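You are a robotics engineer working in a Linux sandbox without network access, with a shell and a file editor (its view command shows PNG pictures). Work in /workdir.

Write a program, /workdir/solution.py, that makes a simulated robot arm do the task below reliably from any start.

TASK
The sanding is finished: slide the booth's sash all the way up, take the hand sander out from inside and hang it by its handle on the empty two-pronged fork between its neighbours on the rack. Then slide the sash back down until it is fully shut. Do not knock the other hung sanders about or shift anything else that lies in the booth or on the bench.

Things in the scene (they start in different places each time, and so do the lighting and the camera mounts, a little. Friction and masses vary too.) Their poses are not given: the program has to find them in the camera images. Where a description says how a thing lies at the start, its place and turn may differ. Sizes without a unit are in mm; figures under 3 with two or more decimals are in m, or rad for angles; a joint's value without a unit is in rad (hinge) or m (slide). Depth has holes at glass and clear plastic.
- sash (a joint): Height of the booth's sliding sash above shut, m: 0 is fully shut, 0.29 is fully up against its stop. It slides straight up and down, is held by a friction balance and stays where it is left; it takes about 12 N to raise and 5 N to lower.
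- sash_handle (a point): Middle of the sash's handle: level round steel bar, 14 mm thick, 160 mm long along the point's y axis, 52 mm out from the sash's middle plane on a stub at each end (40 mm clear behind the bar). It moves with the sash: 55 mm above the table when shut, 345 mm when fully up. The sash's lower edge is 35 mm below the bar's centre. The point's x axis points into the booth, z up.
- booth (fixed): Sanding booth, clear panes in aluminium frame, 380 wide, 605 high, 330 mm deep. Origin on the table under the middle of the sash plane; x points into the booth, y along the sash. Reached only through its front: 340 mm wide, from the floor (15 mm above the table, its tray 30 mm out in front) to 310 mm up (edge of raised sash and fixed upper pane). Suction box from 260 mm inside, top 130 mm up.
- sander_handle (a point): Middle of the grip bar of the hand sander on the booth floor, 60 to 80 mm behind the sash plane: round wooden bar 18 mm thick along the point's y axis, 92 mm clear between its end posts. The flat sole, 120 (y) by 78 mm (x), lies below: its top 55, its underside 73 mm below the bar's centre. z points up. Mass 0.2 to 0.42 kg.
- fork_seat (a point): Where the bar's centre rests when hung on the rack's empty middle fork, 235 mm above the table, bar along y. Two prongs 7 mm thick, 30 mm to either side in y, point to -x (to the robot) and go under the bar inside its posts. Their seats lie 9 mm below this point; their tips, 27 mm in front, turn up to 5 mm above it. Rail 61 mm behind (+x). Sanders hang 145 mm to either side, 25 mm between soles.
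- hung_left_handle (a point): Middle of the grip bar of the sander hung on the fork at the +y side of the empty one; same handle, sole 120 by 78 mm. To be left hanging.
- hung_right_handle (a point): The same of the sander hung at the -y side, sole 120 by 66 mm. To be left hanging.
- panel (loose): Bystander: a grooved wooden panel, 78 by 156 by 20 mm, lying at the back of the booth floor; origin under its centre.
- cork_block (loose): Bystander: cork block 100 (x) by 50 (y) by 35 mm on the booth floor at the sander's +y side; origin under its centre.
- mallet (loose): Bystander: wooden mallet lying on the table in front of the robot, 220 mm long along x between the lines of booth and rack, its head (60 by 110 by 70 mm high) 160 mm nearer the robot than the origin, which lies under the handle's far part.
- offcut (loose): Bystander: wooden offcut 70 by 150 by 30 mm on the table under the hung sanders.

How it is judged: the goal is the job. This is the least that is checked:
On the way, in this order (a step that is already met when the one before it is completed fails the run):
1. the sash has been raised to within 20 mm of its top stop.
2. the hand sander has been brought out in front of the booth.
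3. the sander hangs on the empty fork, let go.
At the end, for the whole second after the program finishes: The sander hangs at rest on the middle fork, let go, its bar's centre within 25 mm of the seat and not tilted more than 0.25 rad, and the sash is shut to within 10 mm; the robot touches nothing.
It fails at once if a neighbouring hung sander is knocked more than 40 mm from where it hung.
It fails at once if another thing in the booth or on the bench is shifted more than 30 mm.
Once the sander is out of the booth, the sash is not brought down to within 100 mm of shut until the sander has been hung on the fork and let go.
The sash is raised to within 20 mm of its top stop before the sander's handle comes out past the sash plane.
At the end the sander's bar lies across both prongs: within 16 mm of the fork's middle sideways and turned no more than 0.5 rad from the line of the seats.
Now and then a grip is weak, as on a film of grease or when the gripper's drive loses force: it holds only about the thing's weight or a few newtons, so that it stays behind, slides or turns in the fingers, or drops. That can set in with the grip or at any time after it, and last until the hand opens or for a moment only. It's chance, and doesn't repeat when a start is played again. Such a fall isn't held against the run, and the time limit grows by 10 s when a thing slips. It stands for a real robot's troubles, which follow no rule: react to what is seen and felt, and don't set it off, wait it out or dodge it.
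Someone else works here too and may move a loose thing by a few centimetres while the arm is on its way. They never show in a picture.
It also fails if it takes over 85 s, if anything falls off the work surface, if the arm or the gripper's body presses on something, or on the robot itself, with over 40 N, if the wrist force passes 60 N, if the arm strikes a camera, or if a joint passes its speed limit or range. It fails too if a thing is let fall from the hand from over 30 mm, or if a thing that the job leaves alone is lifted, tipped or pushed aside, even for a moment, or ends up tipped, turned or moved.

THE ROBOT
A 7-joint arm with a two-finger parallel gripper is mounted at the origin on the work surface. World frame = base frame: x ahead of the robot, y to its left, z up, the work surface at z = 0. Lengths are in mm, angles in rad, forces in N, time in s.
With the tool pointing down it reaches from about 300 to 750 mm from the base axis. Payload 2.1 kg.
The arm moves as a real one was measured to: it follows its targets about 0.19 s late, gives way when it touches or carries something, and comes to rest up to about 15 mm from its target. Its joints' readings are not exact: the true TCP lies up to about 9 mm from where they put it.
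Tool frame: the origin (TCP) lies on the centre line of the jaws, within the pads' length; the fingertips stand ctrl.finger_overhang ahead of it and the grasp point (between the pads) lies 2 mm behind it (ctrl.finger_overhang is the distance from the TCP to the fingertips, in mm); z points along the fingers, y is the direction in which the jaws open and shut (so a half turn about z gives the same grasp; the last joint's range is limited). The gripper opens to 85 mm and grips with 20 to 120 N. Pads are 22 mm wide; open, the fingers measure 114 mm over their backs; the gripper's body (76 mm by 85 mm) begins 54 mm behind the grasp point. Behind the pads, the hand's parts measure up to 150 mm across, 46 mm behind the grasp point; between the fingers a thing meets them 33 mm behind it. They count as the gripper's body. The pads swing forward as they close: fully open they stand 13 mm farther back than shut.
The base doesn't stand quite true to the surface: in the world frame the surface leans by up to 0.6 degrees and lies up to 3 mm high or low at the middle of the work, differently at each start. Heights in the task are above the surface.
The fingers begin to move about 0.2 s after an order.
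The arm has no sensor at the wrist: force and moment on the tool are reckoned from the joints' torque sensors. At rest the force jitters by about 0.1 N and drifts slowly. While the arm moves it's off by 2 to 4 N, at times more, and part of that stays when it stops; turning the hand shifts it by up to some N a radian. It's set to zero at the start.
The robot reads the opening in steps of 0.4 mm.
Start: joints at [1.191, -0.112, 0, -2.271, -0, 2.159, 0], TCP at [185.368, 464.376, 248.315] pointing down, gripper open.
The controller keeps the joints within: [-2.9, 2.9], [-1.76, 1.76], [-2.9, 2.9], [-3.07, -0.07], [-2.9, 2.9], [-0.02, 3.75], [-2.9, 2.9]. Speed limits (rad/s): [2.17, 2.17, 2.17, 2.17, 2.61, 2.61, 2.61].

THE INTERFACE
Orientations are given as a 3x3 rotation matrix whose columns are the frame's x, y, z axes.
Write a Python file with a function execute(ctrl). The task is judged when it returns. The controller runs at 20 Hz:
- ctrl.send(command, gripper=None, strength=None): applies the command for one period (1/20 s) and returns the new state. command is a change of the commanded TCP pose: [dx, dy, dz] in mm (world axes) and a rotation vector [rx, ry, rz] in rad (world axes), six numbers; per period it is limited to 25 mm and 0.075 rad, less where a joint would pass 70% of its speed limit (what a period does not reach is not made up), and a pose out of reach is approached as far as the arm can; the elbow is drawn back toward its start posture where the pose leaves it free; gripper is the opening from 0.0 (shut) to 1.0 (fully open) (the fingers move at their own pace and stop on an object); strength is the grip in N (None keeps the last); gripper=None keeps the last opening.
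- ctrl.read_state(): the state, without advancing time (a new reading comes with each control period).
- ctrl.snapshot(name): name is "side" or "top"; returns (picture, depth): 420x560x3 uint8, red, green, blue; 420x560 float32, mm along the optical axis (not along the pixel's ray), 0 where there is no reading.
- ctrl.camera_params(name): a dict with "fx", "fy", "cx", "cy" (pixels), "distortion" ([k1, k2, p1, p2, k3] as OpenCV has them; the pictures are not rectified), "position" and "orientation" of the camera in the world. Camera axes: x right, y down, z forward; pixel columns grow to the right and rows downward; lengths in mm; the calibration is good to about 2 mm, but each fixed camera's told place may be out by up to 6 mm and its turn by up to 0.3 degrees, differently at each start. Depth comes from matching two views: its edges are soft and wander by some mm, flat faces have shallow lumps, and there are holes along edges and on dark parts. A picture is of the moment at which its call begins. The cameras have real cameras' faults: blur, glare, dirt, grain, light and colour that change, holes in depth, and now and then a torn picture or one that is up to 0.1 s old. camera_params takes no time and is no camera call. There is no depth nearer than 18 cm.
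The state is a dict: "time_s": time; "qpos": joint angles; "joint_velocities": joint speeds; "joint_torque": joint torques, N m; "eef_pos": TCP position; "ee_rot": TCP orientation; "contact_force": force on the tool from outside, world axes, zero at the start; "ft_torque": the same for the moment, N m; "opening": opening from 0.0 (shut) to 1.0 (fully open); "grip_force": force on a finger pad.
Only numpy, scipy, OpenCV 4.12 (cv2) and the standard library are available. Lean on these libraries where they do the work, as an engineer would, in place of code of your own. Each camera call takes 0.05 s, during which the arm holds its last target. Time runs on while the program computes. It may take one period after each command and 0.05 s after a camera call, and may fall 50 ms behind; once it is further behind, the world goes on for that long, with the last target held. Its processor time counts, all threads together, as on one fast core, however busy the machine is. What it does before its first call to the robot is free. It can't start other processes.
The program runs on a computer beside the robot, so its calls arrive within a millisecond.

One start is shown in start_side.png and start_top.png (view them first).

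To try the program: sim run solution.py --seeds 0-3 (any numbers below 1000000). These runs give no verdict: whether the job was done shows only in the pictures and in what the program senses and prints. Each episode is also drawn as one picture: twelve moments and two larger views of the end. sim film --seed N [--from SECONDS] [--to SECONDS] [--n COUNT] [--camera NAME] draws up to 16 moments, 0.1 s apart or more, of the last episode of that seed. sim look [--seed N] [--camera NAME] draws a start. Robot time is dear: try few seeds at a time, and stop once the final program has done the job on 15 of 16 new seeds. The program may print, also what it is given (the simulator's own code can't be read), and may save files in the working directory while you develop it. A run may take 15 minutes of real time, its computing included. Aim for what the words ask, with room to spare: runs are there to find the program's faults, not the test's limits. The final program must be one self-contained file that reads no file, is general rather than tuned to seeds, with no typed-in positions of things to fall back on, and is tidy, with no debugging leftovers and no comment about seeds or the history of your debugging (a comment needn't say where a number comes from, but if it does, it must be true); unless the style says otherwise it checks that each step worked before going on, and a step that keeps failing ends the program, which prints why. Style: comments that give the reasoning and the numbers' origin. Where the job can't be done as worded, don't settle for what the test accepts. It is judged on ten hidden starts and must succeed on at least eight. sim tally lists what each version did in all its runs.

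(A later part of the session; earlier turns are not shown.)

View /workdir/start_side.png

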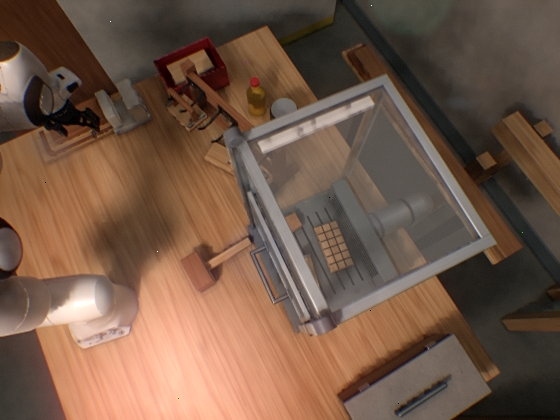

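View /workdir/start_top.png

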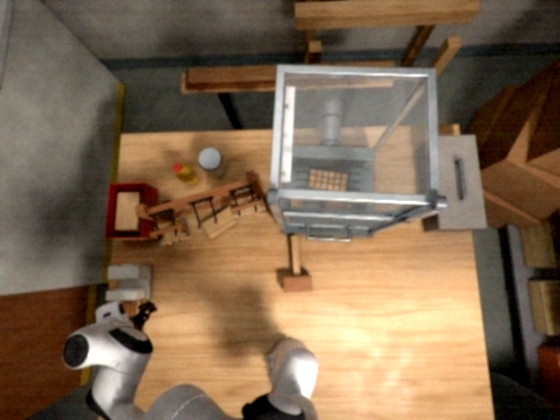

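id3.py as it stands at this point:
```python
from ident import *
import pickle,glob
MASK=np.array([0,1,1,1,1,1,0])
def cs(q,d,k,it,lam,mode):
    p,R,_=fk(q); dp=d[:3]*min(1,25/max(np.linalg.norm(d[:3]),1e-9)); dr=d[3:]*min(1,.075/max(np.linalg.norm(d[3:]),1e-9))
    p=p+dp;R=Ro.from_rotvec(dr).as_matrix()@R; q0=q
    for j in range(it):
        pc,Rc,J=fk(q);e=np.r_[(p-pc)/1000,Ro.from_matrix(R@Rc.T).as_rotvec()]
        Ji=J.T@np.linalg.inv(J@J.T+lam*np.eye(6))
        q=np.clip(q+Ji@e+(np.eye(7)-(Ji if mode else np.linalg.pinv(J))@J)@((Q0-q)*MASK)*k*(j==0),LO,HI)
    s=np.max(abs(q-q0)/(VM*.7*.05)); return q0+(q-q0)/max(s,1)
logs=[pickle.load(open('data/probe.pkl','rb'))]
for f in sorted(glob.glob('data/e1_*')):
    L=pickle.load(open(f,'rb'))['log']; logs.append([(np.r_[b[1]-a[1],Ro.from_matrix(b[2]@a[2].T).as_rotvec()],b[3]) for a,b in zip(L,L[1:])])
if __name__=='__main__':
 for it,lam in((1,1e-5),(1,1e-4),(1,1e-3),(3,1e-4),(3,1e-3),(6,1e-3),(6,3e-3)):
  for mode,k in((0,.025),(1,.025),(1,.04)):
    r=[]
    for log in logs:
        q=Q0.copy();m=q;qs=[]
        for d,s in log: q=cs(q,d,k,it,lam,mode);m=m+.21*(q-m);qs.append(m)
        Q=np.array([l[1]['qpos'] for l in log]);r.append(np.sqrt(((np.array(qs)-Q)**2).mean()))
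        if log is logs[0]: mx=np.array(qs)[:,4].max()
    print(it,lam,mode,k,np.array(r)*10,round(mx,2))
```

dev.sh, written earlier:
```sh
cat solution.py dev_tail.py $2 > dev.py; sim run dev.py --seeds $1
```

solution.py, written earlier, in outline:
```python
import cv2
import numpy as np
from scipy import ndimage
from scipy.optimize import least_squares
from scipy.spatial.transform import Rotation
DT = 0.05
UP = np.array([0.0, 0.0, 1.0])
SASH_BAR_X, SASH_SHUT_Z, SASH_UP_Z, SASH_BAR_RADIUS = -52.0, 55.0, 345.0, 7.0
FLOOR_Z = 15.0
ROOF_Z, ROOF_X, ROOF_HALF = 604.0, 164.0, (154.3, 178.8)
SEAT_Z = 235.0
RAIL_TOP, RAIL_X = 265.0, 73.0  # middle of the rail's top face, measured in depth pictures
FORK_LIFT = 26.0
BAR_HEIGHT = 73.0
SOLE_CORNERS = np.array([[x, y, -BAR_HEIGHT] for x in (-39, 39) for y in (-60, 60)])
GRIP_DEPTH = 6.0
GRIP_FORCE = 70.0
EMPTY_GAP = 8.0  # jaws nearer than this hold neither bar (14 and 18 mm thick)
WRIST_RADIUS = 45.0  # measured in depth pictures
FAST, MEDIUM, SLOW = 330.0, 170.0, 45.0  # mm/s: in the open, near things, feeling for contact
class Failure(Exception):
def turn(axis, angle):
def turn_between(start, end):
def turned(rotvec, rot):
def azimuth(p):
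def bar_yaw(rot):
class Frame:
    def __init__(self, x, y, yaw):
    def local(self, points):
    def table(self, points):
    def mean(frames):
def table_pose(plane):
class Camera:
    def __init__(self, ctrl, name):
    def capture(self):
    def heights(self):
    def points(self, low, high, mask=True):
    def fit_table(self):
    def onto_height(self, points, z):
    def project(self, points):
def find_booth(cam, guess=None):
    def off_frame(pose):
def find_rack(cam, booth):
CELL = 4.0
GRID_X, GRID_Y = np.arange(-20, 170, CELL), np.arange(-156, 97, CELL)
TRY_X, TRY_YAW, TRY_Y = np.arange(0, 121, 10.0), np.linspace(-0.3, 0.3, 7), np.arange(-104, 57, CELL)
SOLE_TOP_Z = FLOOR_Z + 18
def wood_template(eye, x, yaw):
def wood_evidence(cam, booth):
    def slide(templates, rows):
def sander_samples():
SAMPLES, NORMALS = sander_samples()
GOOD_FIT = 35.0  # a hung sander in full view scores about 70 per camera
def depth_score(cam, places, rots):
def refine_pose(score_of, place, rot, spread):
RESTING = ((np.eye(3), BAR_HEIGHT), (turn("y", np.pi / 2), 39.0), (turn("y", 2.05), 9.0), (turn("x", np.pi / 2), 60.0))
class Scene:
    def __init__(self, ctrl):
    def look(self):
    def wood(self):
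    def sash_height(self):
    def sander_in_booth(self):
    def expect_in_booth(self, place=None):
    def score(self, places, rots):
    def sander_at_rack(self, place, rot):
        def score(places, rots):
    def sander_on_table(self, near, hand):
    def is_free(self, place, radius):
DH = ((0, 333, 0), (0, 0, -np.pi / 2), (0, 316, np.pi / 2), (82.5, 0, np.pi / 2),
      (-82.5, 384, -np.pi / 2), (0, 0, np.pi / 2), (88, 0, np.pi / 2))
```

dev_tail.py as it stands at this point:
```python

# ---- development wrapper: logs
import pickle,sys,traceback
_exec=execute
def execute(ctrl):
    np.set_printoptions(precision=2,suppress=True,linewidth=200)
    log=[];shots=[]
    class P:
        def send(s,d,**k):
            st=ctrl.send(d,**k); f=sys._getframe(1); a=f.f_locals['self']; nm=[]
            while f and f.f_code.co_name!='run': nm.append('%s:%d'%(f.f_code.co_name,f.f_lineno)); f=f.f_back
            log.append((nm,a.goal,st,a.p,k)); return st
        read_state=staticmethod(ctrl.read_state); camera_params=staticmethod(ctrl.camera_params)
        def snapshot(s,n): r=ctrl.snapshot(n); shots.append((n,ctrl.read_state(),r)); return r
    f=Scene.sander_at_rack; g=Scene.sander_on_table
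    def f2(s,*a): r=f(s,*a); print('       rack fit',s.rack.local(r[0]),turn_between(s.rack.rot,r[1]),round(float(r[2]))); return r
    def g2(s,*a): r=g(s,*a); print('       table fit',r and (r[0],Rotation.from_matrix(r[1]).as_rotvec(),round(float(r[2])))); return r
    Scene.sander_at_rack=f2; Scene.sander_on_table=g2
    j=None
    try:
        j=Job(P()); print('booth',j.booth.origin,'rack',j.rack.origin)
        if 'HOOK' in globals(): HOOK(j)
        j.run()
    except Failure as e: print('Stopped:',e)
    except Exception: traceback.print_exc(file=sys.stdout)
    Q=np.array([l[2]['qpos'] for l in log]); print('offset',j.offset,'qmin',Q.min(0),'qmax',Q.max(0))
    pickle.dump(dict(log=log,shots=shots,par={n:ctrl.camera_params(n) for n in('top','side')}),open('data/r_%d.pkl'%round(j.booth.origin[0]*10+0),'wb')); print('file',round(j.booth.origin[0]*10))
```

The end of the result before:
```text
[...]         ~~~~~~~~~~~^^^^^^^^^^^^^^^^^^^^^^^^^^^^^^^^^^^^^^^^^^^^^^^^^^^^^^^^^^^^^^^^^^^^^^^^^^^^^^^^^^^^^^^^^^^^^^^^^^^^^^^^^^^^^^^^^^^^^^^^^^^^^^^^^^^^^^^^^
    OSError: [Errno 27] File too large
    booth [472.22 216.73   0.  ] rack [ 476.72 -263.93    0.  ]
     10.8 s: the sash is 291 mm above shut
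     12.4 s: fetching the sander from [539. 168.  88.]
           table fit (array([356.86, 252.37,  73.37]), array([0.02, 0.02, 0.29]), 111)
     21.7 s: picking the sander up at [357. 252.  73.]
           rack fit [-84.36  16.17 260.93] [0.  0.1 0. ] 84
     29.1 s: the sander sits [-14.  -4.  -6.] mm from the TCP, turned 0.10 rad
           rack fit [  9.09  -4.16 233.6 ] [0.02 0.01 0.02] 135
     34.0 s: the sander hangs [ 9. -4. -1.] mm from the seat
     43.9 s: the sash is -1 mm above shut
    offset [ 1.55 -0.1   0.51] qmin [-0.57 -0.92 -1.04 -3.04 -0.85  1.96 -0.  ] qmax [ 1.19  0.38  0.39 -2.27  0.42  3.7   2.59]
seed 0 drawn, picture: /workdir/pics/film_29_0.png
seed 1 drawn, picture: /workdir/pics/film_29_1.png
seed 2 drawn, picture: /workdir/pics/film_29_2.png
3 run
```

```bash
cd /workdir; rm -f data/r_*; python3 - <<'E'
s=open('dev_tail.py').read()
s=s.replace("r=ctrl.snapshot(n); shots.append((n,ctrl.read_state(),r)); return r","return ctrl.snapshot(n)")
s=s.replace("    j=None\n","""    cap=Camera.capture
    def cap2(s): cap(s); shots.append((s.name,ctrl.read_state(),s.image,(s.depth*8).astype(np.uint16)))
    Camera.capture=cap2
    j=None
""")
s=s.replace("par={n:ctrl.camera_params(n) for n in('top','side')})","par={c.name:(c.matrix,c.position,c.rot) for c in j.scene.cams},B=(*j.booth.origin[:2],j.booth.yaw),K=(*j.rack.origin[:2],j.rack.yaw),plane=j.scene.plane,shifts=j.scene.rack_shifts)")
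open('dev_tail.py','w').write(s)
E
sim film --seed 1 --from 22 --to 44 --n 16 --camera side; sim tally
```

View /workdir/pics/film_29_2.png

```text
picture: /workdir/pics/part_0_1.png
version 1, grab.py: 6 runs, on seeds 0-5; peak wrist force 0 N, highest fall 0 mm, largest shift of a thing to be left alone 0 mm
version 2, grab.py: 12 runs, on seeds 6-17; peak wrist force 0 N, highest fall 0 mm, largest shift of a thing to be left alone 0 mm
version 3, exp1.py: 4 runs, on seeds 0-3; peak wrist force 26 N, highest fall 0 mm, largest shift of a thing to be left alone 0 mm
version 4, probe.py: 1 runs, on seeds 1; peak wrist force 1 N, highest fall 0 mm, largest shift of a thing to be left alone 0 mm
version 5, dev.py: 3 runs, on seeds 0-2; peak wrist force 27 N, highest fall 0 mm, largest shift of a thing to be left alone 0 mm
version 6, dev.py: 3 runs, on seeds 0-2; peak wrist force 28 N, highest fall 0 mm, largest shift of a thing to be left alone 0 mm
The program as it stands hasn't run.
```

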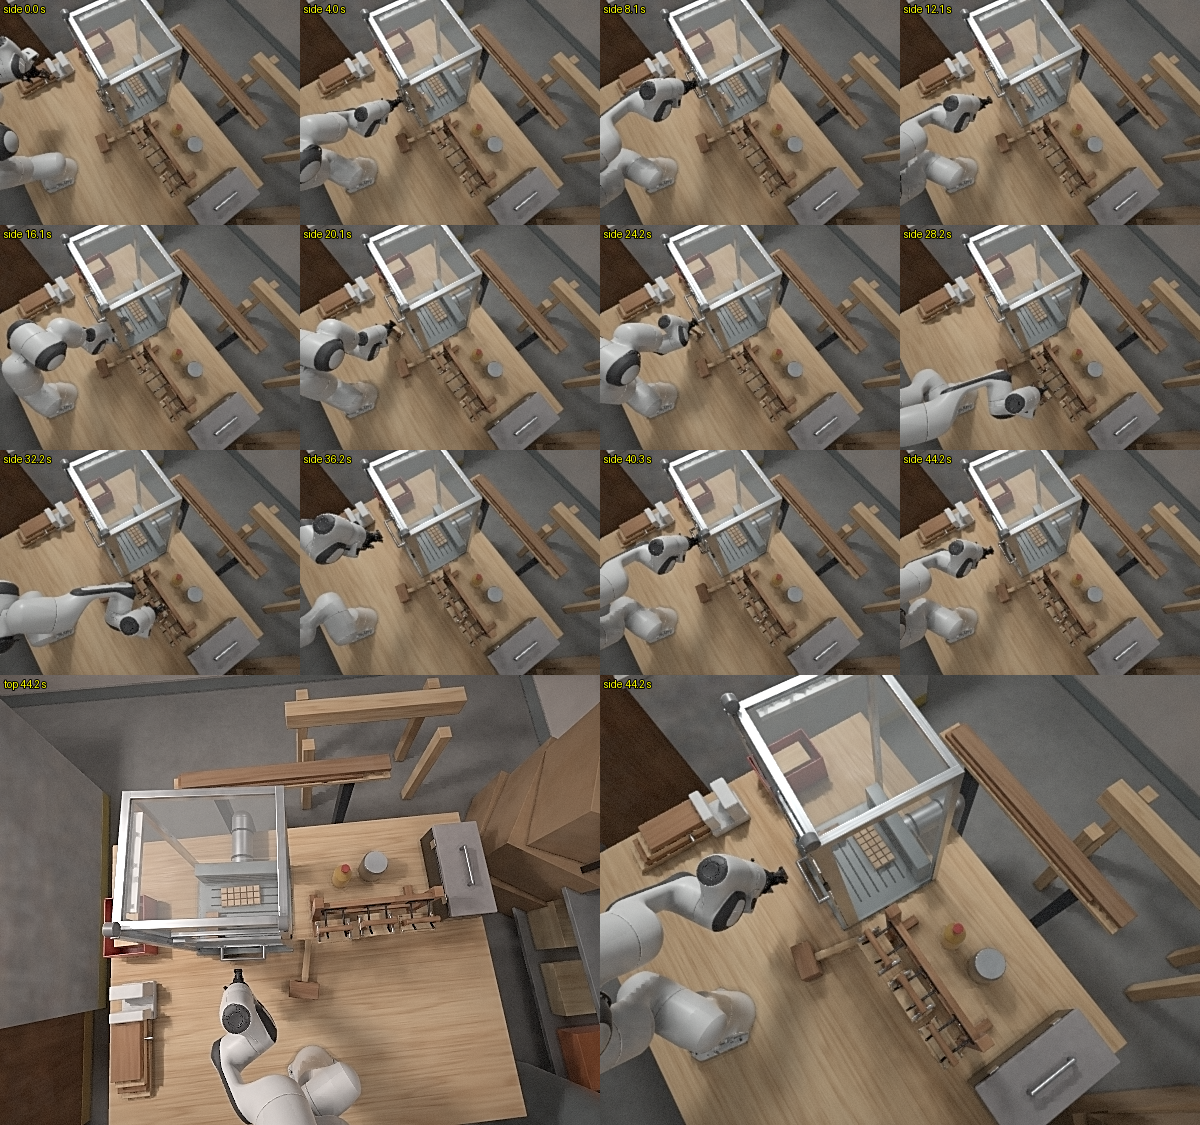

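```bash
cd /workdir; bash dev.sh 1-2 | grep -v drawn; cat > show.py <<'E'
import pickle,sys,numpy as np
from solution import *
np.set_printoptions(precision=1,suppress=True,linewidth=220)
o=pickle.load(open(f'data/r_{sys.argv[1]}.pkl','rb')); F=Frame(*o[sys.argv[5] if len(sys.argv)>5 else 'K'])
for nm,g,s,p,k in [l for l in o['log'] if float(sys.argv[2])<l[2]['time_s']<float(sys.argv[3])][::int(sys.argv[4])]:
    print('%.2f'%s['time_s'],'%-34s'%' '.join(nm[1:3]),F.local(p),'e',p-g[0],'r',100*turn_between(g[1],s['ee_rot']),'F',s['contact_force'],'gap %.1f %.0f'%(85*s['opening'],s['grip_force']))
E
python3 show.py 5666 13.5 43 4
```

```text
seed 1: ran (47.58 s, 0.53 s of it while the program computed)
  peaks (forces smoothed over 0.04 s; joint_speed as a share of its limit): {'wrist_N': 24.11, 'joint_speed': 0.64}
  printed:
    booth [ 566.67 -136.31    0.  ] rack [479.73 318.23   0.  ]
     12.4 s: the sash is 290 mm above shut
     14.0 s: fetching the sander from [ 638. -148.   88.]
           table fit (array([ 448.41, -262.38,   72.75]), array([-0.03,  0.04,  2.96]), 88)
     23.2 s: picking the sander up at [ 448. -262.   73.]
           rack fit [-100.22   -6.33  256.39] [-0.07 -0.01  0.05] 98
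     32.0 s: the sander sits [ 3. 12. -7.] mm from the TCP, turned 0.08 rad
           rack fit [ 11.94   6.76 234.12] [-0.01  0.03 -0.03] 122
     36.4 s: the sander hangs [12.  7. -1.] mm from the seat
     46.0 s: the sash is -2 mm above shut
    offset [10.89  0.78  6.3 ] qmin [-0.67 -0.87 -0.39 -3.03 -0.27  2.05 -0.  ] qmax [ 1.19  0.54  1.15 -2.18  0.52  3.65  2.47]
    file 5667
seed 2: ran (45.02 s, 0.07 s of it while the program computed)
  peaks (forces smoothed over 0.04 s; joint_speed as a share of its limit): {'wrist_N': 27.73, 'joint_speed': 0.55}
  printed:
    booth [472.32 216.61   0.  ] rack [ 476.57 -263.99    0.  ]
     10.8 s: the sash is 291 mm above shut
     12.4 s: fetching the sander from [540. 168.  88.]
           table fit (array([355.62, 253.92,  72.81]), array([0.  , 0.01, 0.31]), 110)
     21.6 s: picking the sander up at [356. 254.  73.]
           rack fit [-86.28  11.65 261.26] [ 0.    0.08 -0.03] 83
     28.9 s: the sander sits [-9. -3. -7.] mm from the TCP, turned 0.08 rad
           rack fit [  9.45  -3.44 234.02] [0.01 0.02 0.03] 139
     33.9 s: the sander hangs [ 9. -3. -1.] mm from the seat
     43.4 s: the sash is -2 mm above shut
    offset [ 1.62 -0.11  0.56] qmin [-0.57 -0.92 -1.05 -3.04 -0.84  1.96 -0.  ] qmax [ 1.19  0.38  0.38 -2.27  0.39  3.7   2.57]
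    file 4723
2 run
Traceback (most recent call last):
  File "/workdir/show.py", line 4, in <module>
    o=pickle.load(open(f'data/r_{sys.argv[1]}.pkl','rb')); F=Frame(*o[sys.argv[5] if len(sys.argv)>5 else 'K'])
                  ~~~~^^^^^^^^^^^^^^^^^^^^^^^^^^^^^^^^^^
FileNotFoundError: [Errno 2] No such file or directory: 'data/r_5666.pkl'
```

```bash
cd /workdir; python3 show.py 5667 13.8 37 4; python3 show.py 4723 28 33 2
```

```text
13.81 settle:565 look:630                [ -33.7 -462.3  170.4] e [-4.8  3.7  0.4] r [0.3 0.4 0.3] F [-8.2  8.4 -3.5] gap 43.8 0
14.01 settle:565 look:630                [ -32.8 -464.   164. ] e [-4.  2. -6.] r [0.2 0.1 0.1] F [-8.9  8.6 -2.3] gap 43.8 0
14.51 follow:554 fetch:808               [ -24.4 -467.7  173.3] e [-1.5 -0.5  4.6] r [ 1.   2.3 -0.3] F [-9.7  9.  -2.8] gap 43.8 0
14.71 follow:554 fetch:808               [ -20.1 -468.3  176.9] e [-16.    3.4  12.5] r [ 4.   9.6 -0.9] F [-8.5  8.7 -1.5] gap 67.9 0
14.91 follow:554 fetch:808               [  -3.  -470.5  182.6] e [-17.9   5.3  22.5] r [ 4.5  8.8 -0.8] F [-11.2   9.4  -2.7] gap 67.9 0
15.11 follow:554 fetch:808               [  12.1 -472.4  176.7] e [-36.9   2.7  24.9] r [ 1.4  2.2 -0.9] F [-11.    6.4  -2.4] gap 67.9 0
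15.31 follow:554 fetch:808               [  30.8 -471.7  160.2] e [-60.9  -0.4  19.1] r [-0.5  1.  -0.6] F [-11.1   8.7  -5.9] gap 67.9 0
15.51 follow:554 fetch:808               [  73.9 -470.9  150.8] e [-61.1  -4.5  18.3] r [-1.8 -0.4 -0. ] F [-9.7  8.  -5.8] gap 67.9 0
15.71 settle:565 fetch:809               [ 121.3 -467.6  141.4] e [-30.4  -4.3  11.9] r [-1.7 -1.3  1. ] F [-8.9  8.1 -5.2] gap 67.9 0
15.91 follow:554 close_on_sander:781     [ 151.6 -464.2  130.2] e [-1.4 -2.3  2.1] r [-1.2 -1.4  1.2] F [-9.8  9.1 -5.8] gap 67.9 0
16.11 follow:554 close_on_sander:781     [ 155.4 -463.4  123.1] e [-9.1 -2.   7.2] r [-1.  -0.8  0.7] F [-10.6   7.2  -3.7] gap 67.9 0
16.31 follow:554 close_on_sander:781     [ 159.6 -462.3  117.2] e [-16.7  -1.6  13.5] r [-0.9 -0.5  0.6] F [-9.9  8.8 -4.9] gap 67.9 0
16.51 follow:554 close_on_sander:781     [ 169.6 -460.7  106.4] e [-18.4  -1.   15. ] r [-0.8 -0.1  0.7] F [-10.4   7.9  -4.7] gap 67.9 0
16.71 settle:565 close_on_sander:782     [ 181.8 -459.3   93.6] e [-8.5 -0.1  4.6] r [-0.5  0.1  0.8] F [-10.1   8.   -4.2] gap 67.9 0
16.91 settle:565 close_on_sander:782     [ 189.8 -458.8   85.7] e [-0.4  0.1 -3.4] r [-0.2 -0.1  0.5] F [-9.7  8.2 -5.6] gap 67.9 0
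17.11 settle:565 close_on_sander:782     [ 192.2 -458.9   86.2] e [ 1.9 -0.2 -2.8] r [-0.1 -0.4  0.2] F [-10.1   8.3  -4.6] gap 67.9 0
17.31 settle:565 close_on_sander:782     [ 192.6 -458.9   86.6] e [ 2.3 -0.1 -2.4] r [ 0.1 -0.5  0.1] F [-10.3   8.7  -4.5] gap 67.9 0
17.51 settle:565 close_on_sander:782     [ 192.6 -458.8   86.6] e [ 2.3 -0.1 -2.5] r [ 0.1 -0.5  0. ] F [-10.1   8.6  -4.8] gap 67.9 0
17.71 wait:569 grip:589                  [ 192.7 -459.1   87.1] e [ 2.5 -0.3 -1.9] r [-0.  -0.6 -0. ] F [-10.3   9.1  -5.2] gap 67.9 0
17.91 grip:592 close_on_sander:785       [ 193.  -459.3   88. ] e [ 2.8 -0.5 -1. ] r [-0.1 -0.7 -0.1] F [-9.9  9.6 -4.4] gap 47.7 0
18.11 grip:592 close_on_sander:785       [ 193.1 -459.3   88.1] e [ 2.8 -0.6 -0.9] r [-0.2 -1.3 -0. ] F [-7.3  7.2 -2.5] gap 17.5 10
18.31 grip:592 close_on_sander:785       [ 195.2 -457.9   90.8] e [5.  0.7 1.8] r [-0.1 -0.9  0.1] F [-8.7  7.4 -4.7] gap 16.0 68
18.51 follow:554 fetch:812               [ 195.2 -457.9   90.8] e [ 15.5   0.6 -15.2] r [ 0.  -1.   0.2] F [-8.4  7.5 -5.8] gap 16.0 68
18.71 follow:554 fetch:812               [ 189.5 -459.9   93.1] e [ 40.1   0.8 -23.8] r [ 0.6 -0.4  0.2] F [-8.   7.5 -8.6] gap 16.0 68
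18.91 follow:554 fetch:812               [ 164.5 -463.8  102.5] e [ 48.2   0.3 -21.1] r [ 1.4  1.2 -0.4] F [-8.7  7.4 -8.2] gap 16.0 68
19.11 follow:554 fetch:812               [ 127.5 -466.7  111.8] e [ 44.4   1.2 -18.2] r [ 2.4  2.1 -1.3] F [-9.4  8.4 -8.3] gap 16.0 68
19.31 follow:554 fetch:812               [  89.8 -469.6  120.6] e [ 40.    2.4 -15.6] r [ 3.3  2.3 -2. ] F [-8.9  9.2 -8.1] gap 16.0 68
19.51 follow:554 fetch:812               [  54.4 -472.8  128.5] e [ 32.2   2.5 -13. ] r [ 3.4  2.6 -2. ] F [-9.4  8.9 -8.1] gap 16.0 68
19.71 follow:554 set_down:835            [  24.  -475.6  136.2] e [ 4.7 20.7 -3.3] r [1.8 1.5 1.6] F [-10.7   8.8  -8.2] gap 16.0 68
19.91 follow:554 set_down:835            [  13.6 -487.6  142.1] e [ 0.4 51.5  7.2] r [-0.6 -1.3  7.2] F [-8.8 11.7 -6.8] gap 16.0 68
20.11 follow:554 set_down:835            [   5.8 -526.6  139.7] e [-2.8 53.   9. ] r [-1.9 -0.6  7.4] F [-8.4 10.3 -8.3] gap 16.0 68
20.31 follow:554 set_down:837            [   1.8 -572.9  140.4] e [-7.8 13.3 16.4] r [-0.8  1.   0.4] F [-8.3  9.1 -8.4] gap 16.0 68
20.51 follow:554 set_down:837            [   2.6 -591.2  135.5] e [-7.7 -5.  42.5] r [ 0.2  2.2 -1.8] F [-8.6  9.3 -5.8] gap 16.0 68
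20.71 follow:554 set_down:840            [   2.9 -585.1  110. ] e [-7.1  1.1 30.3] r [ 1.   3.1 -1.7] F [-9.7 10.6 -6.1] gap 16.0 68
20.91 follow:554 set_down:840            [   3.5 -580.7   82.5] e [-6.4  5.4 11.8] r [ 1.2  3.5 -1.5] F [-11.4  13.3  -1.5] gap 16.0 69
21.11 follow:554 set_down:840            [   7.4 -582.2   79.1] e [-2.5  3.8 17.4] r [ 0.5  2.  -1.6] F [-11.   12.    0.5] gap 16.0 69
21.31 wait:569 set_down:841              [   8.8 -582.4   78. ] e [-1.2  3.6 20.8] r [ 0.1  0.9 -1.5] F [-12.7  14.5   4.8] gap 16.0 69
21.51 follow:554 relax:573               [   9.5 -582.6   77.5] e [0.3 0.1 2.2] r [-0.1  0.3 -1.5] F [-13.5  13.8   4.4] gap 16.0 69
21.71 open:584 let_go:790                [   9.8 -583.5   78.5] e [ 0.6 -1.2  0.8] r [-0.2  0.1 -1.7] F [-10.9  10.2  -3.5] gap 16.0 68
21.91 open:584 let_go:790                [   9.7 -582.9   78. ] e [ 0.6 -0.6  0.3] r [-0.   0.3 -1.5] F [-9.8 10.3 -3.7] gap 36.6 0
22.11 open:584 let_go:790                [  12.4 -582.5   79.6] e [ 3.3 -0.4  1.8] r [-0.2 -0.2 -1.3] F [-8.7 10.  -4.2] gap 65.9 0
22.31 follow:554 set_down:843            [  13.2 -582.9   80.2] e [ 14.4  -6.6 -13.6] r [-0.3 -0.3 -1.3] F [-8.7  9.9 -4.8] gap 67.9 0
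22.51 follow:554 set_down:843            [  11.8 -581.8   87.4] e [ 28.4 -14.4 -30.3] r [-0.1 -0.6 -1.4] F [-8.3  9.5 -3.9] gap 67.9 0
22.71 follow:554 set_down:845            [   0.1 -575.4  109.2] e [ 17.1  -7.5 -20.3] r [-0.8 -4.4 -2.8] F [-8.  11.1 -4.6] gap 67.9 0
22.91 follow:554 set_down:845            [ -12.6 -572.1  124.1] e [  4.6  -3.8 -32.5] r [-1.9 -6.5 -5. ] F [-9.1  9.7 -4.7] gap 67.9 0
23.11 settle:565 look:630                [ -15.8 -567.1  146.4] e [  1.6   1.4 -16.5] r [ 1.6 -2.1 -2.5] F [-8.1  8.6 -2.8] gap 67.9 0
24.02 follow:554 pick_and_hang:861       [ -17.  -568.2  172.8] e [ 0.8  1.2 13.6] r [-1.8 -2.3 -0.1] F [-8.1 10.3 -3.2] gap 67.9 0
24.23 follow:554 pick_and_hang:861       [ -19.6 -567.3  169.6] e [ 1.3  7.7 32.7] r [-10.4  -6.    0.3] F [-8.8 10.5 -2.3] gap 67.9 0
24.43 follow:554 pick_and_hang:861       [ -31.3 -568.3  150. ] e [-8.2 11.3 29.7] r [-10.5  -2.7  -1.8] F [-8.7  9.7 -1.7] gap 67.9 0
24.62 settle:565 pick_and_hang:862       [ -32.8 -577.7  130.2] e [-10.1   2.    9.8] r [-4.1  0.3 -2.1] F [-7.8  9.  -1.9] gap 67.9 0
24.82 settle:565 pick_and_hang:862       [ -25.3 -582.8  120.7] e [-2.8 -3.5  0.3] r [-2.6  0.2 -1.1] F [-8.6  9.6 -1.8] gap 67.9 0
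25.02 settle:565 pick_and_hang:862       [ -20.7 -582.4  118.3] e [ 1.8 -3.3 -2.1] r [-2.1  0.  -0.4] F [-7.9  9.4 -1.5] gap 67.9 0
25.23 settle:565 pick_and_hang:862       [ -19.3 -580.7  118.7] e [ 3.3 -1.6 -1.7] r [-1.7  0.1 -0.1] F [-8.  10.1 -0.9] gap 67.9 0
25.43 follow:554 close_on_sander:781     [ -19.5 -579.9  118.3] e [-1.3 -0.  11.7] r [-1.4  0.2 -0.1] F [-8.1  9.7 -0.7] gap 67.9 0
25.62 follow:554 close_on_sander:781     [ -20.  -577.2  113.3] e [-6.7  3.7 23. ] r [-0.   0.8  0.2] F [-8.4  8.9 -1.4] gap 67.9 0
25.82 follow:554 close_on_sander:781     [ -17.1 -573.8   99. ] e [-8.8  7.9 24.9] r [0.6 1.2 0.6] F [-9.  10.6 -1. ] gap 67.9 0
26.02 settle:565 close_on_sander:782     [ -10.6 -573.3   81. ] e [-4.5  8.6 14. ] r [0.4 1.4 0.7] F [-7.9  8.4 -2.1] gap 67.9 0
26.23 settle:565 close_on_sander:782     [  -6.1 -576.2   66.5] e [-0.1  5.4 -0.6] r [0.4 1.5 0.5] F [-7.9 10.7 -2.3] gap 67.9 0
26.43 settle:565 close_on_sander:782     [  -4.6 -581.5   64.1] e [ 1.2  0.1 -2.9] r [ 0.1  0.9 -0. ] F [-8.3  8.8 -1.6] gap 67.9 0
26.62 settle:565 close_on_sander:782     [  -3.6 -584.    65.6] e [ 2.  -2.4 -1.5] r [-0.3  0.4 -0.3] F [-8.3  9.1 -1.8] gap 67.9 0
26.82 settle:565 close_on_sander:782     [  -2.4 -583.8   66.4] e [ 3.3 -2.3 -0.7] r [-0.5  0.1 -0.2] F [-8.4  8.9 -1.2] gap 67.9 0
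27.02 wait:569 grip:589                  [  -1.6 -583.4   66.7] e [ 4.1 -1.9 -0.3] r [-0.6 -0.  -0.1] F [-8.5  9.1 -2.1] gap 67.9 0
27.23 wait:569 grip:589                  [  -1.4 -583.4   66.9] e [ 4.3 -1.9 -0.1] r [-0.6 -0.1 -0.1] F [-8.4  8.6 -2.3] gap 54.9 0
27.43 grip:592 close_on_sander:785       [  -1.3 -583.6   67. ] e [ 4.3 -2.1  0. ] r [-1.  -0.4  0.2] F [-4.8  9.6  2.1] gap 25.2 2
27.62 grip:592 close_on_sander:785       [   1.6 -584.    69.8] e [ 7.3 -2.7  2.8] r [-1.6 -0.9  0.5] F [-7.3  8.7 -1.9] gap 16.0 68
27.82 follow:554 pick_and_hang:872       [   1.6 -584.    69.8] e [ 7.2 -2.7 -9.2] r [-1.5 -0.9  0.5] F [-7.5  9.1 -2.1] gap 16.0 68
28.02 follow:554 pick_and_hang:872       [   0.7 -584.6   70.9] e [  6.3  -3.2 -52.1] r [ 1.1 -1.6  1.4] F [-8.4  9.1 -6.5] gap 16.0 68
28.23 follow:554 pick_and_hang:872       [   2.1 -586.6   96.1] e [ 30.9 -34.9 -59.1] r [ 6.7 -3.4 -0.1] F [-6.5  6.1 -6.5] gap 16.0 68
28.43 follow:554 pick_and_hang:872       [  -6.1 -573.2  143.8] e [ 63.6 -72.5 -20.6] r [ 2.2 -2.1 -5.7] F [-7.2  7.7 -2.9] gap 16.0 68
28.62 follow:554 pick_and_hang:872       [ -48.6 -515.6  161.3] e [ 48.5 -70.2  -8.7] r [-1.1  0.5 -3.5] F [-9.7  9.  -4.7] gap 16.0 68
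28.82 follow:554 pick_and_hang:872       [ -93.3 -454.8  165.9] e [  6.3 -73.6  -4.1] r [-4.6  1.  -0. ] F [-11.4   9.5  -5.4] gap 16.0 68
29.02 follow:554 pick_and_hang:872       [-108.7 -387.7  168.6] e [ -6.4 -71.9  -1.4] r [-5.7 -0.2 -0.1] F [-9.4  9.1 -4.3] gap 16.0 68
29.23 follow:554 pick_and_hang:872       [-111.6 -322.9  170.8] e [ -6.6 -73.1   0.8] r [-6.4  0.8 -0.3] F [-8.8  8.5 -4.2] gap 16.0 68
29.43 follow:554 pick_and_hang:872       [-117.9 -260.7  170.1] e [-10.4 -76.7   0.1] r [-7.   1.   0.7] F [-9.6  7.7 -3.7] gap 16.0 68
29.62 follow:554 pick_and_hang:872       [-122.6 -199.2  174. ] e [-19.9 -80.5   4. ] r [-0.9 -0.1  2.3] F [-9.7  5.9 -4. ] gap 16.0 68
29.82 follow:554 pick_and_hang:872       [-120.5 -135.6  176.6] e [-24.  -82.3   6.6] r [ 1.5 -0.   4.3] F [-8.8  7.8 -4.1] gap 16.0 68
30.02 follow:554 pick_and_hang:872       [-113.5  -69.5  174.9] e [-20.5 -62.5   4.9] r [-0.3 -1.1  5.1] F [-10.1   7.9  -4.8] gap 16.0 68
30.23 follow:554 hang:889                [-105.   -15.3  169.5] e [-11.5 -14.8  -6.4] r [-1.2 -1.9  2.9] F [-8.9 12.4 -6.4] gap 16.0 68
30.43 follow:554 hang:889                [-94.8   0.8 172. ] e [ -5.5   1.  -39.6] r [ 0.2 -0.4  0.5] F [-7.3  9.9 -6.5] gap 16.0 68
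30.62 follow:554 hang:889                [-81.9  -3.8 193.8] e [  1.5  -3.9 -58.6] r [-0.7  0.9 -1. ] F [-9.   7.8 -6.6] gap 16.0 68
30.82 settle:565 hang:891                [-72.   -2.7 236.8] e [ 11.   -3.1 -18.5] r [-0.4 -0.2 -0.9] F [-6.8  8.5 -3.3] gap 16.0 68
31.02 settle:565 hang:891                [-75.    1.8 258.3] e [8.2 1.5 3.1] r [-0.1 -1.2  0.2] F [-9.1  8.2 -5. ] gap 16.0 68
31.23 settle:565 hang:891                [-82.9   3.6 257.6] e [0.4 3.6 2.3] r [ 0.1 -0.2  1.1] F [-9.3  8.8 -4.7] gap 16.0 68
31.43 settle:565 hang:891                [-87.4  -0.1 253.6] e [-4.2  0.  -1.7] r [0.3 0.8 0.9] F [-8.9  8.1 -4.3] gap 16.0 68
31.62 settle:565 hang:891                [-87.6  -2.8 254. ] e [-4.6 -2.6 -1.3] r [0.3 0.5 0.7] F [-9.9  8.7 -4.1] gap 16.0 68
32.12 follow:554 hang:910                [-87.   -3.5 253.3] e [-9.9 -3.6 -2.6] r [-1.5  0.1  1.4] F [-9.7  9.4 -5.1] gap 16.0 68
32.33 follow:554 hang:910                [-84.5  -5.2 254. ] e [-28.1  -6.4  -4.1] r [-5.4 -0.1  3. ] F [-10.8   9.1  -5.7] gap 16.0 68
32.52 settle:565 hang:911                [-67.5  -7.6 258.6] e [-11.2  -9.4   0.5] r [-2.3  0.4  0.1] F [-9.2  8.3 -4.2] gap 16.0 68
32.73 settle:565 hang:911                [-56.9  -4.8 257.8] e [-0.6 -7.1 -0.3] r [-1.   1.  -0.3] F [-8.9  8.3 -3.5] gap 16.0 68
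32.92 follow:554 hang:912                [-57.3   1.8 255.5] e [-2.7 -0.5 -2.7] r [-0.5  1.1  0.2] F [-8.6  8.8 -4.6] gap 16.0 68
33.12 follow:554 hang:912                [-57.7   4.7 256.1] e [-29.5   3.6  -2.1] r [-0.5  0.5  0.6] F [-10.6   8.5  -5.6] gap 16.0 68
33.33 follow:554 hang:912                [-40.    2.6 260.6] e [-45.8   2.1   2.5] r [-0.3 -0.6 -0.1] F [-9.9  8.5 -3.6] gap 16.0 68
33.52 settle:565 hang:915                [ -4.6   0.2 263. ] e [-18.   -1.4   4.9] r [ 0.6 -0.9 -1.6] F [-8.9  8.9 -3.5] gap 16.0 68
33.73 follow:554 hang:917                [ 17.1   1.8 256.8] e [ 3.8 -0.7  3.8] r [ 1.   0.3 -1.6] F [-7.9  8.6 -4.7] gap 16.0 68
33.92 follow:554 hang:917                [ 16.8   6.  249.7] e [3.6 3.6 9.3] r [ 0.3  1.2 -0.5] F [-9.7  8.9 -3.9] gap 16.0 68
34.12 follow:554 hang:917                [ 16.8   8.2 242.2] e [ 3.7  5.8 14.4] r [0.  1.3 0.6] F [-8.5  8.6 -4.3] gap 16.0 68
34.33 wait:569 hang:918                  [ 19.    8.7 231.4] e [ 5.9  6.1 13. ] r [-0.2  0.9  0.9] F [-14.2   5.4   6. ] gap 16.0 69
34.52 follow:554 relax:573               [ 19.2   8.8 231.1] e [ 5.3  5.4 11.1] r [-0.6  0.5  0.7] F [-13.8   6.1   6.3] gap 16.0 69
34.73 start_opening:577 open:580         [ 19.2   8.9 231.2] e [0.  0.1 0.1] r [-0.6  0.3  0.7] F [-12.3   6.1   1.5] gap 16.0 69
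34.92 open:584 let_go:790                [ 21.   10.  232.9] e [1.9 1.1 1.8] r [-0.4  0.   0.7] F [-8.4  8.1 -1.9] gap 22.1 0
35.12 follow:554 hang:920                [ 23.   12.  234.5] e [4.5 3.1 1.5] r [-0.2 -0.4  0.8] F [-8.9  9.7 -0.6] gap 43.8 0
35.33 follow:554 hang:920                [ 23.9  13.1 236.1] e [ 13.4   5.1 -22.1] r [-0.  -0.8  0.9] F [-8.7  8.4 -1.6] gap 43.8 0
35.52 follow:554 hang:920                [ 24.5  14.  246.2] e [ 20.4   6.7 -32.6] r [ 0.3 -1.8  0.3] F [-8.6  8.5 -2. ] gap 43.8 0
35.73 follow:554 hang:921                [ 17.8  16.  274.7] e [33.3  9.3 -8.2] r [-1.4 -3.3 -1.4] F [-9.2  8.8  0.2] gap 43.8 0
35.92 follow:554 hang:921                [  1.6  18.5 287.9] e [68.2 13.  -5.7] r [-5.9 -2.9 -4.5] F [-7.4  8.9 -0. ] gap 43.8 0
36.12 follow:554 hang:921                [-43.5  17.5 291.3] e [ 69.8  14.2 -12.2] r [-7.5 -0.9 -5.1] F [-7.7  7.4 -1.4] gap 43.8 0
36.33 settle:565 look:630                [-99.1  12.3 304.1] e [21.4 11.5 -0.9] r [-3.2 -0.6 -1.6] F [-10.4   6.7  -0.8] gap 43.8 0
36.83 follow:554 slide_sash:688          [-122.6  -10.4  306.6] e [-3.1 -8.3  1.2] r [-0.8 -0.9 -1.1] F [-8.8  7.2 -0.4] gap 43.8 0
28.02 settle:565 hang:891                [-80.3   2.4 215.6] e [  2.8   2.4 -39.7] r [-2.1  1.9  1. ] F [-2.5  1.2 -4.3] gap 16.4 68
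28.12 settle:565 hang:891                [-75.9   0.8 237.1] e [  7.3   0.7 -18.2] r [-2.3  1.   0.6] F [-2.8  0.5 -2.6] gap 16.4 68
28.22 settle:565 hang:891                [-74.4  -0.9 251.9] e [ 8.7 -1.  -3.4] r [-2.   0.  -0.4] F [-4.2  0.5 -3.1] gap 16.4 68
28.32 settle:565 hang:891                [-76.2  -1.8 257.7] e [ 6.9 -1.9  2.4] r [-1.4 -0.3 -1.3] F [-4.1  0.3 -4.4] gap 16.4 68
28.42 settle:565 hang:891                [-78.9  -2.8 258.7] e [ 4.2 -2.8  3.4] r [-0.8 -0.3 -1.7] F [-4.2  0.1 -4.2] gap 16.4 68
28.52 settle:565 hang:891                [-81.8  -2.1 257.2] e [ 1.3 -2.1  1.9] r [-0.2 -0.2 -1.5] F [-3.3 -0.4 -4.7] gap 16.4 68
28.92 follow:554 hang:910                [-86.9   2.3 253.6] e [-4.8  3.  -1.5] r [ 0.7  0.5 -1. ] F [-2.9  0.1 -3.9] gap 16.4 68
29.02 follow:554 hang:910                [-86.8   2.6 253.9] e [-10.1   6.7  -0.5] r [ 1.2  3.4 -1.9] F [-3.5  0.1 -4.4] gap 16.4 68
29.12 follow:554 hang:910                [-86.4   3.3 254.2] e [-16.5  11.7   0.8] r [ 2.   6.6 -2.5] F [-4.3  0.1 -4.6] gap 16.4 68
29.22 settle:565 hang:911                [-83.3   2.9 255. ] e [-13.4  11.3   1.5] r [ 2.   3.8 -1.3] F [-4.3 -0.5 -4.3] gap 16.4 68
29.32 settle:565 hang:911                [-78.4   0.1 255.4] e [-8.6  8.4  1.9] r [ 2.   2.  -0.4] F [-4.7  0.6 -5.3] gap 16.4 68
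29.42 settle:565 hang:911                [-76.   -1.8 253.9] e [-6.1  6.5  0.5] r [ 1.9  1.3 -0. ] F [-4.8  0.6 -4.1] gap 16.4 68
29.52 settle:565 hang:911                [-74.6  -3.2 252.1] e [-4.8  5.1 -1.4] r [1.8 0.9 0.2] F [-5.1  0.1 -4.2] gap 16.4 68
29.62 settle:565 hang:911                [-74.   -4.5 250.7] e [-4.2  3.7 -2.7] r [1.5 0.8 0.2] F [-4.7  0.8 -4.6] gap 16.4 68
29.72 settle:565 hang:911                [-73.4  -5.4 250.3] e [-3.6  2.9 -3.1] r [1.2 0.7 0.2] F [-4.6  0.5 -4.5] gap 16.4 68
29.82 settle:565 hang:911                [-72.7  -5.9 250.5] e [-2.9  2.4 -2.9] r [0.8 0.6 0.1] F [-4.9  0.3 -4.4] gap 16.4 68
29.92 settle:565 hang:911                [-72.1  -6.2 251. ] e [-2.3  2.1 -2.5] r [0.5 0.5 0.1] F [-5.3  0.2 -5.1] gap 16.4 68
30.02 settle:565 hang:911                [-71.6  -6.4 251.5] e [-1.8  1.9 -1.9] r [0.3 0.4 0. ] F [-5.3 -0.3 -4.5] gap 16.4 68
30.12 follow:554 hang:912                [-71.2  -6.6 252. ] e [-7.5  1.7 -1.5] r [ 0.1  0.3 -0.1] F [-4.6  0.1 -4.7] gap 16.4 68
30.22 follow:554 hang:912                [-70.7  -6.8 252.4] e [-21.    1.6  -1. ] r [ 0.2  0.  -0.2] F [-5.3  0.9 -4.9] gap 16.4 68
30.32 follow:554 hang:912                [-67.5  -6.6 253.5] e [-34.7   1.9   0.1] r [ 0.3 -0.5 -0.3] F [-5.5  0.8 -4.6] gap 16.4 68
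30.42 follow:554 hang:912                [-59.4  -6.6 255.5] e [-43.7   2.1   2. ] r [ 0.4 -0.9 -0.4] F [-5.5  0.1 -4.4] gap 16.4 68
30.52 follow:554 hang:912                [-46.6  -6.9 257.6] e [-45.3   1.7   4.1] r [ 0.4 -1.2 -0.4] F [-4.4  0.9 -5. ] gap 16.4 68
30.62 settle:565 hang:915                [-30.   -7.  258.9] e [-30.2   1.6   5.5] r [ 0.4 -1.2 -0.4] F [-5.1  0.3 -4.1] gap 16.4 68
30.72 settle:565 hang:915                [-13.2  -6.8 258.5] e [-13.4   1.5   5.1] r [-0.  -0.7 -0.2] F [-3.   0.6 -4.5] gap 16.4 68
30.82 settle:565 hang:915                [ -1.5  -7.  255.6] e [-1.8  1.3  2.1] r [-0.4  0.2 -0.1] F [-2.6  0.3 -5. ] gap 16.4 68
30.92 follow:554 hang:917                [  4.3  -7.2 251.5] e [4.1 1.  3.2] r [-0.6  0.9  0. ] F [-3.3 -0.3 -4.6] gap 16.4 68
31.02 follow:554 hang:917                [  5.7  -7.9 248.1] e [5.5 0.3 6.1] r [-0.6  1.2 -0. ] F [-4.  -0.2 -4.4] gap 16.4 68
31.12 follow:554 hang:917                [  5.6  -9.2 245.3] e [ 5.3 -1.   9.6] r [-0.6  1.1 -0.1] F [-4.1  0.2 -4.4] gap 16.4 68
31.22 follow:554 hang:917                [  5.7 -10.8 242.2] e [ 5.5 -2.6 12.8] r [-0.5  1.  -0.1] F [-4.2  0.2 -4.7] gap 16.4 68
31.32 follow:554 hang:917                [  6.3 -11.9 237.8] e [ 6.  -3.7 14.7] r [-0.6  0.9 -0.1] F [-3.5  0.5 -4. ] gap 16.4 68
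31.42 follow:554 hang:917                [  6.8 -12.2 231.9] e [ 6.6 -4.  15.1] r [-0.6  0.9 -0.1] F [-4.7  1.6 -3.1] gap 16.4 68
31.52 wait:569 hang:918                  [  7.7 -12.3 227.2] e [ 7.4 -4.1 13.5] r [-0.5  0.2  0. ] F [-7.   1.8  1.7] gap 16.4 69
31.62 wait:569 hang:918                  [  8.1 -12.4 227.3] e [ 7.9 -4.2 13.7] r [-0.2 -0.5  0.1] F [-8.9  2.7  4.4] gap 16.4 69
31.72 follow:554 relax:573               [  8.2 -12.4 227.3] e [ 6.9 -3.7 12. ] r [-0.1 -0.9  0.2] F [-8.1  2.4  3.7] gap 16.4 69
31.82 follow:554 relax:573               [  8.1 -12.4 227.4] e [ 2.1 -1.1  3.7] r [-0.1 -1.   0.2] F [-7.6  2.4  2.4] gap 16.4 69
31.92 start_opening:577 open:580         [  8.2 -12.4 227.5] e [ 0.  -0.   0.2] r [-0.2 -0.9  0.2] F [-6.8  2.2 -1.2] gap 16.4 68
32.02 open:584 let_go:790                [  8.9 -12.6 228.1] e [ 0.7 -0.2  0.8] r [-0.5 -1.   0.3] F [-6.1  1.8 -3.3] gap 16.4 68
32.12 open:584 let_go:790                [ 10.6 -13.1 228.3] e [ 2.4 -0.7  1. ] r [-0.8 -0.9  0.5] F [-4.7  0.4 -2.1] gap 22.1 0
32.22 open:584 let_go:790                [ 12.7 -13.9 229.2] e [ 4.6 -1.6  1.9] r [-1.2 -1.1  0.5] F [-4.4  0.8 -0.9] gap 37.0 0
32.32 follow:554 hang:920                [ 14.8 -15.1 231.2] e [ 7.4 -2.7  2. ] r [-1.5 -1.3  0.6] F [-3.7  0.6 -1.8] gap 43.8 0
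32.42 follow:554 hang:920                [ 15.6 -15.8 232.2] e [12.  -3.4 -6.2] r [-1.6 -1.4  0.5] F [-4.6  0.4 -1.5] gap 43.8 0
32.52 follow:554 hang:920                [ 15.6 -16.6 232.8] e [ 18.3  -4.2 -20.9] r [-1.8 -1.5  0.3] F [-4.7  0.6 -1.6] gap 43.8 0
32.62 follow:554 hang:920                [ 15.4 -18.8 235.4] e [ 24.4  -6.3 -33.3] r [-2.3 -1.8  0.3] F [-4.6 -0.2 -2.3] gap 43.8 0
32.72 follow:554 hang:920                [ 13.  -20.9 243. ] e [ 24.   -8.4 -30.5] r [-2.3 -1.8  0.5] F [-3.5  1.4 -1.6] gap 43.8 0
32.82 follow:554 hang:921                [  8.3 -22.1 256.1] e [ 25.  -10.2 -19.1] r [-1.2 -2.8  0.9] F [-4.1  0.4 -1.8] gap 43.8 0
32.92 follow:554 hang:921                [  3.8 -22.7 270.2] e [ 33.8 -12.5  -8.8] r [ 0.8 -4.4  1.9] F [-4.7 -0.1 -0.4] gap 43.8 0
```

```bash
cd /workdir; cat > id4.py <<'E'
from id3 import *
from scipy.signal import lfilter
from scipy.optimize import least_squares
np.set_printoptions(precision=4)
D=[]
for log in [logs[0],logs[4]]:
    q=Q0.copy();qs=[]
    for d,s in log: q=cs(q,d,.025,6,1e-4,0);qs.append(q)
    ok=np.array([l[1]['opening']>.4 for l in log]); ok&=np.convolve(~ok,np.ones(25))[:len(ok)]==0
    Q=np.array([l[1]['qpos'] for l in log]);V=np.array([l[1]['joint_velocities'] for l in log])
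    C=np.array([fk(q)[0] for q in qs]);P=np.array([l[1]['eef_pos'] for l in log]);J=np.array([fk(q)[2][:3] for q in Q])*1000
    S=np.zeros_like(Q)
    for i in range(1,len(Q)): S[i]=np.clip(S[i-1]+(Q[i]-Q[i-1])/.003,-1,1)
    D.append((C,P,J,S,V,ok))
    if log is logs[0]:
        for i in range(40,len(Q),5): print((np.array(qs)[i]-Q[i]).round(3),V[i].round(2))
def filt(C,a,b):
    x=C-C[0]
    for t in (a,b): x=lfilter([1-t],[1,-t],x,axis=0)
    return x+C[0]
def res(v,m):
    return np.concatenate([(P-filt(C,*v[:2])+m[0]*(J@(S*v[2:9])[...,None])[...,0]+m[1]*(J@(V*v[9:16])[...,None])[...,0])[ok].ravel() for C,P,J,S,V,ok in D])
print('first',res(np.r_[.79,0,np.zeros(14)],(0,0)).std())
for m in((0,0),(1,0),(1,1)):
    r=least_squares(res,np.r_[.7,.5,np.zeros(14)],args=(m,));print(m,r.fun.std(),r.x)
E
OMP_NUM_THREADS=1 python3 id4.py
```

```text
[ 0.009  0.046 -0.002 -0.03   0.019  0.082 -0.014] [ 0.02  0.19 -0.02 -0.16  0.    0.34  0.  ]
[ 0.007  0.049 -0.001 -0.022  0.007  0.079 -0.005] [ 0.01  0.2  -0.01 -0.12  0.    0.32  0.  ]
[ 0.008  0.057 -0.009 -0.015 -0.028  0.08   0.024] [ 0.02  0.22 -0.02 -0.1   0.    0.31  0.  ]
[ 0.046  0.065 -0.05  -0.007 -0.054  0.08   0.055] [ 0.13  0.25 -0.16 -0.07 -0.12  0.31  0.07]
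[ 0.028  0.038 -0.028  0.001 -0.035  0.045  0.042] [ 0.11  0.25 -0.1  -0.02 -0.    0.25 -0.  ]
[ 0.017  0.008 -0.018  0.002 -0.031  0.019  0.038] [ 0.  0. -0. -0.  0.  0.  0.]
[-0.003 -0.034  0.002  0.006 -0.032 -0.029  0.038] [-0.   -0.01 -0.    0.01 -0.   -0.   -0.  ]
[-0.046 -0.07   0.051  0.01   0.003 -0.093  0.007] [-0.08 -0.22  0.1   0.06  0.   -0.24  0.  ]
[-0.026 -0.062  0.033  0.014  0.032 -0.093 -0.017] [-0.03 -0.27  0.03  0.07  0.03 -0.34  0.  ]
[-0.019 -0.052  0.026  0.022  0.033 -0.091 -0.022] [-0.   -0.23 -0.    0.09  0.02 -0.32  0.  ]
[-0.015 -0.044  0.022  0.03   0.032 -0.091 -0.023] [ 0.   -0.19  0.    0.12  0.   -0.32  0.  ]
[-0.012 -0.028  0.018  0.025  0.03  -0.07  -0.023] [-0.   -0.16  0.    0.15  0.   -0.31  0.  ]
[-0.009 -0.003  0.015  0.007  0.029 -0.032 -0.022] [-0.   -0.02  0.    0.   -0.   -0.02 -0.  ]
[ 0.025 -0.002 -0.017  0.008  0.102 -0.032 -0.096] [ 0.03  0.   -0.01  0.    0.25 -0.   -0.2 ]
[ 0.014  0.027 -0.004 -0.023  0.05   0.031 -0.046] [ 0.06  0.03 -0.05 -0.05  0.13 -0.   -0.12]
[ 0.017  0.048 -0.004 -0.029  0.057  0.081 -0.052] [ 0.06  0.17 -0.03 -0.15  0.13  0.29 -0.11]
[ 0.024  0.051 -0.005 -0.018  0.089  0.078 -0.079] [ 0.09  0.21 -0.04 -0.12  0.27  0.32 -0.23]
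[ 0.001  0.06   0.037 -0.001  0.187  0.074 -0.165] [ 0.11  0.22  0.   -0.06  0.71  0.29 -0.61]
[-0.182  0.078  0.228  0.032  0.239  0.072 -0.23 ] [-0.45  0.24  0.73  0.    1.3   0.32 -1.15]
[-0.142  0.061  0.146  0.033  0.039  0.042 -0.057] [-1.06  0.29  1.17  0.03  0.36  0.29 -0.46]
[-0.025  0.019  0.029  0.014 -0.021  0.019  0.01 ] [-0.14  0.04  0.1   0.04 -0.04  0.   -0.  ]
[ 0.134 -0.034 -0.144  0.002 -0.061 -0.032  0.08 ] [ 0.15 -0.01 -0.21  0.02 -0.27 -0.    0.23]
[ 0.159 -0.075 -0.185 -0.019 -0.168 -0.078  0.179] [ 0.79 -0.21 -0.93 -0.   -0.8  -0.22  0.78]
[ 0.049 -0.071 -0.075 -0.015 -0.148 -0.081  0.146] [ 0.23 -0.25 -0.37 -0.   -0.76 -0.27  0.7 ]
[ 0.017 -0.061 -0.029  0.008 -0.086 -0.088  0.087] [-0.   -0.26 -0.08  0.01 -0.39 -0.29  0.36]
[ 0.007 -0.047 -0.016  0.025 -0.058 -0.091  0.06 ] [-0.   -0.21 -0.03  0.1  -0.18 -0.32  0.17]
[ 0.002 -0.037 -0.01   0.032 -0.046 -0.088  0.049] [ 0.   -0.17 -0.02  0.14 -0.11 -0.31  0.1 ]
[ 0.005 -0.005 -0.009  0.007 -0.032 -0.034  0.035] [ 0.   -0.06 -0.01  0.02 -0.02 -0.06  0.02]
first 4.810213214133594
(0, 0) 4.296835853635052 [0.6601 0.6601 0.     0.     0.     0.     0.     0.     0.     0.     0.     0.     0.     0.     0.     0.    ]
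(1, 0) 3.663967250774851 [0.6492 0.6492 0.0012 0.0038 0.0009 0.0053 0.0164 0.0124 0.     0.     0.     0.     0.     0.     0.     0.    ]
(1, 1) 3.2949457303625707 [ 0.5938  0.5939  0.0025  0.003   0.0021  0.0023  0.0155  0.0162  0.      0.0285  0.0523  0.0224  0.0658 -0.0146  0.0202  0.    ]
```

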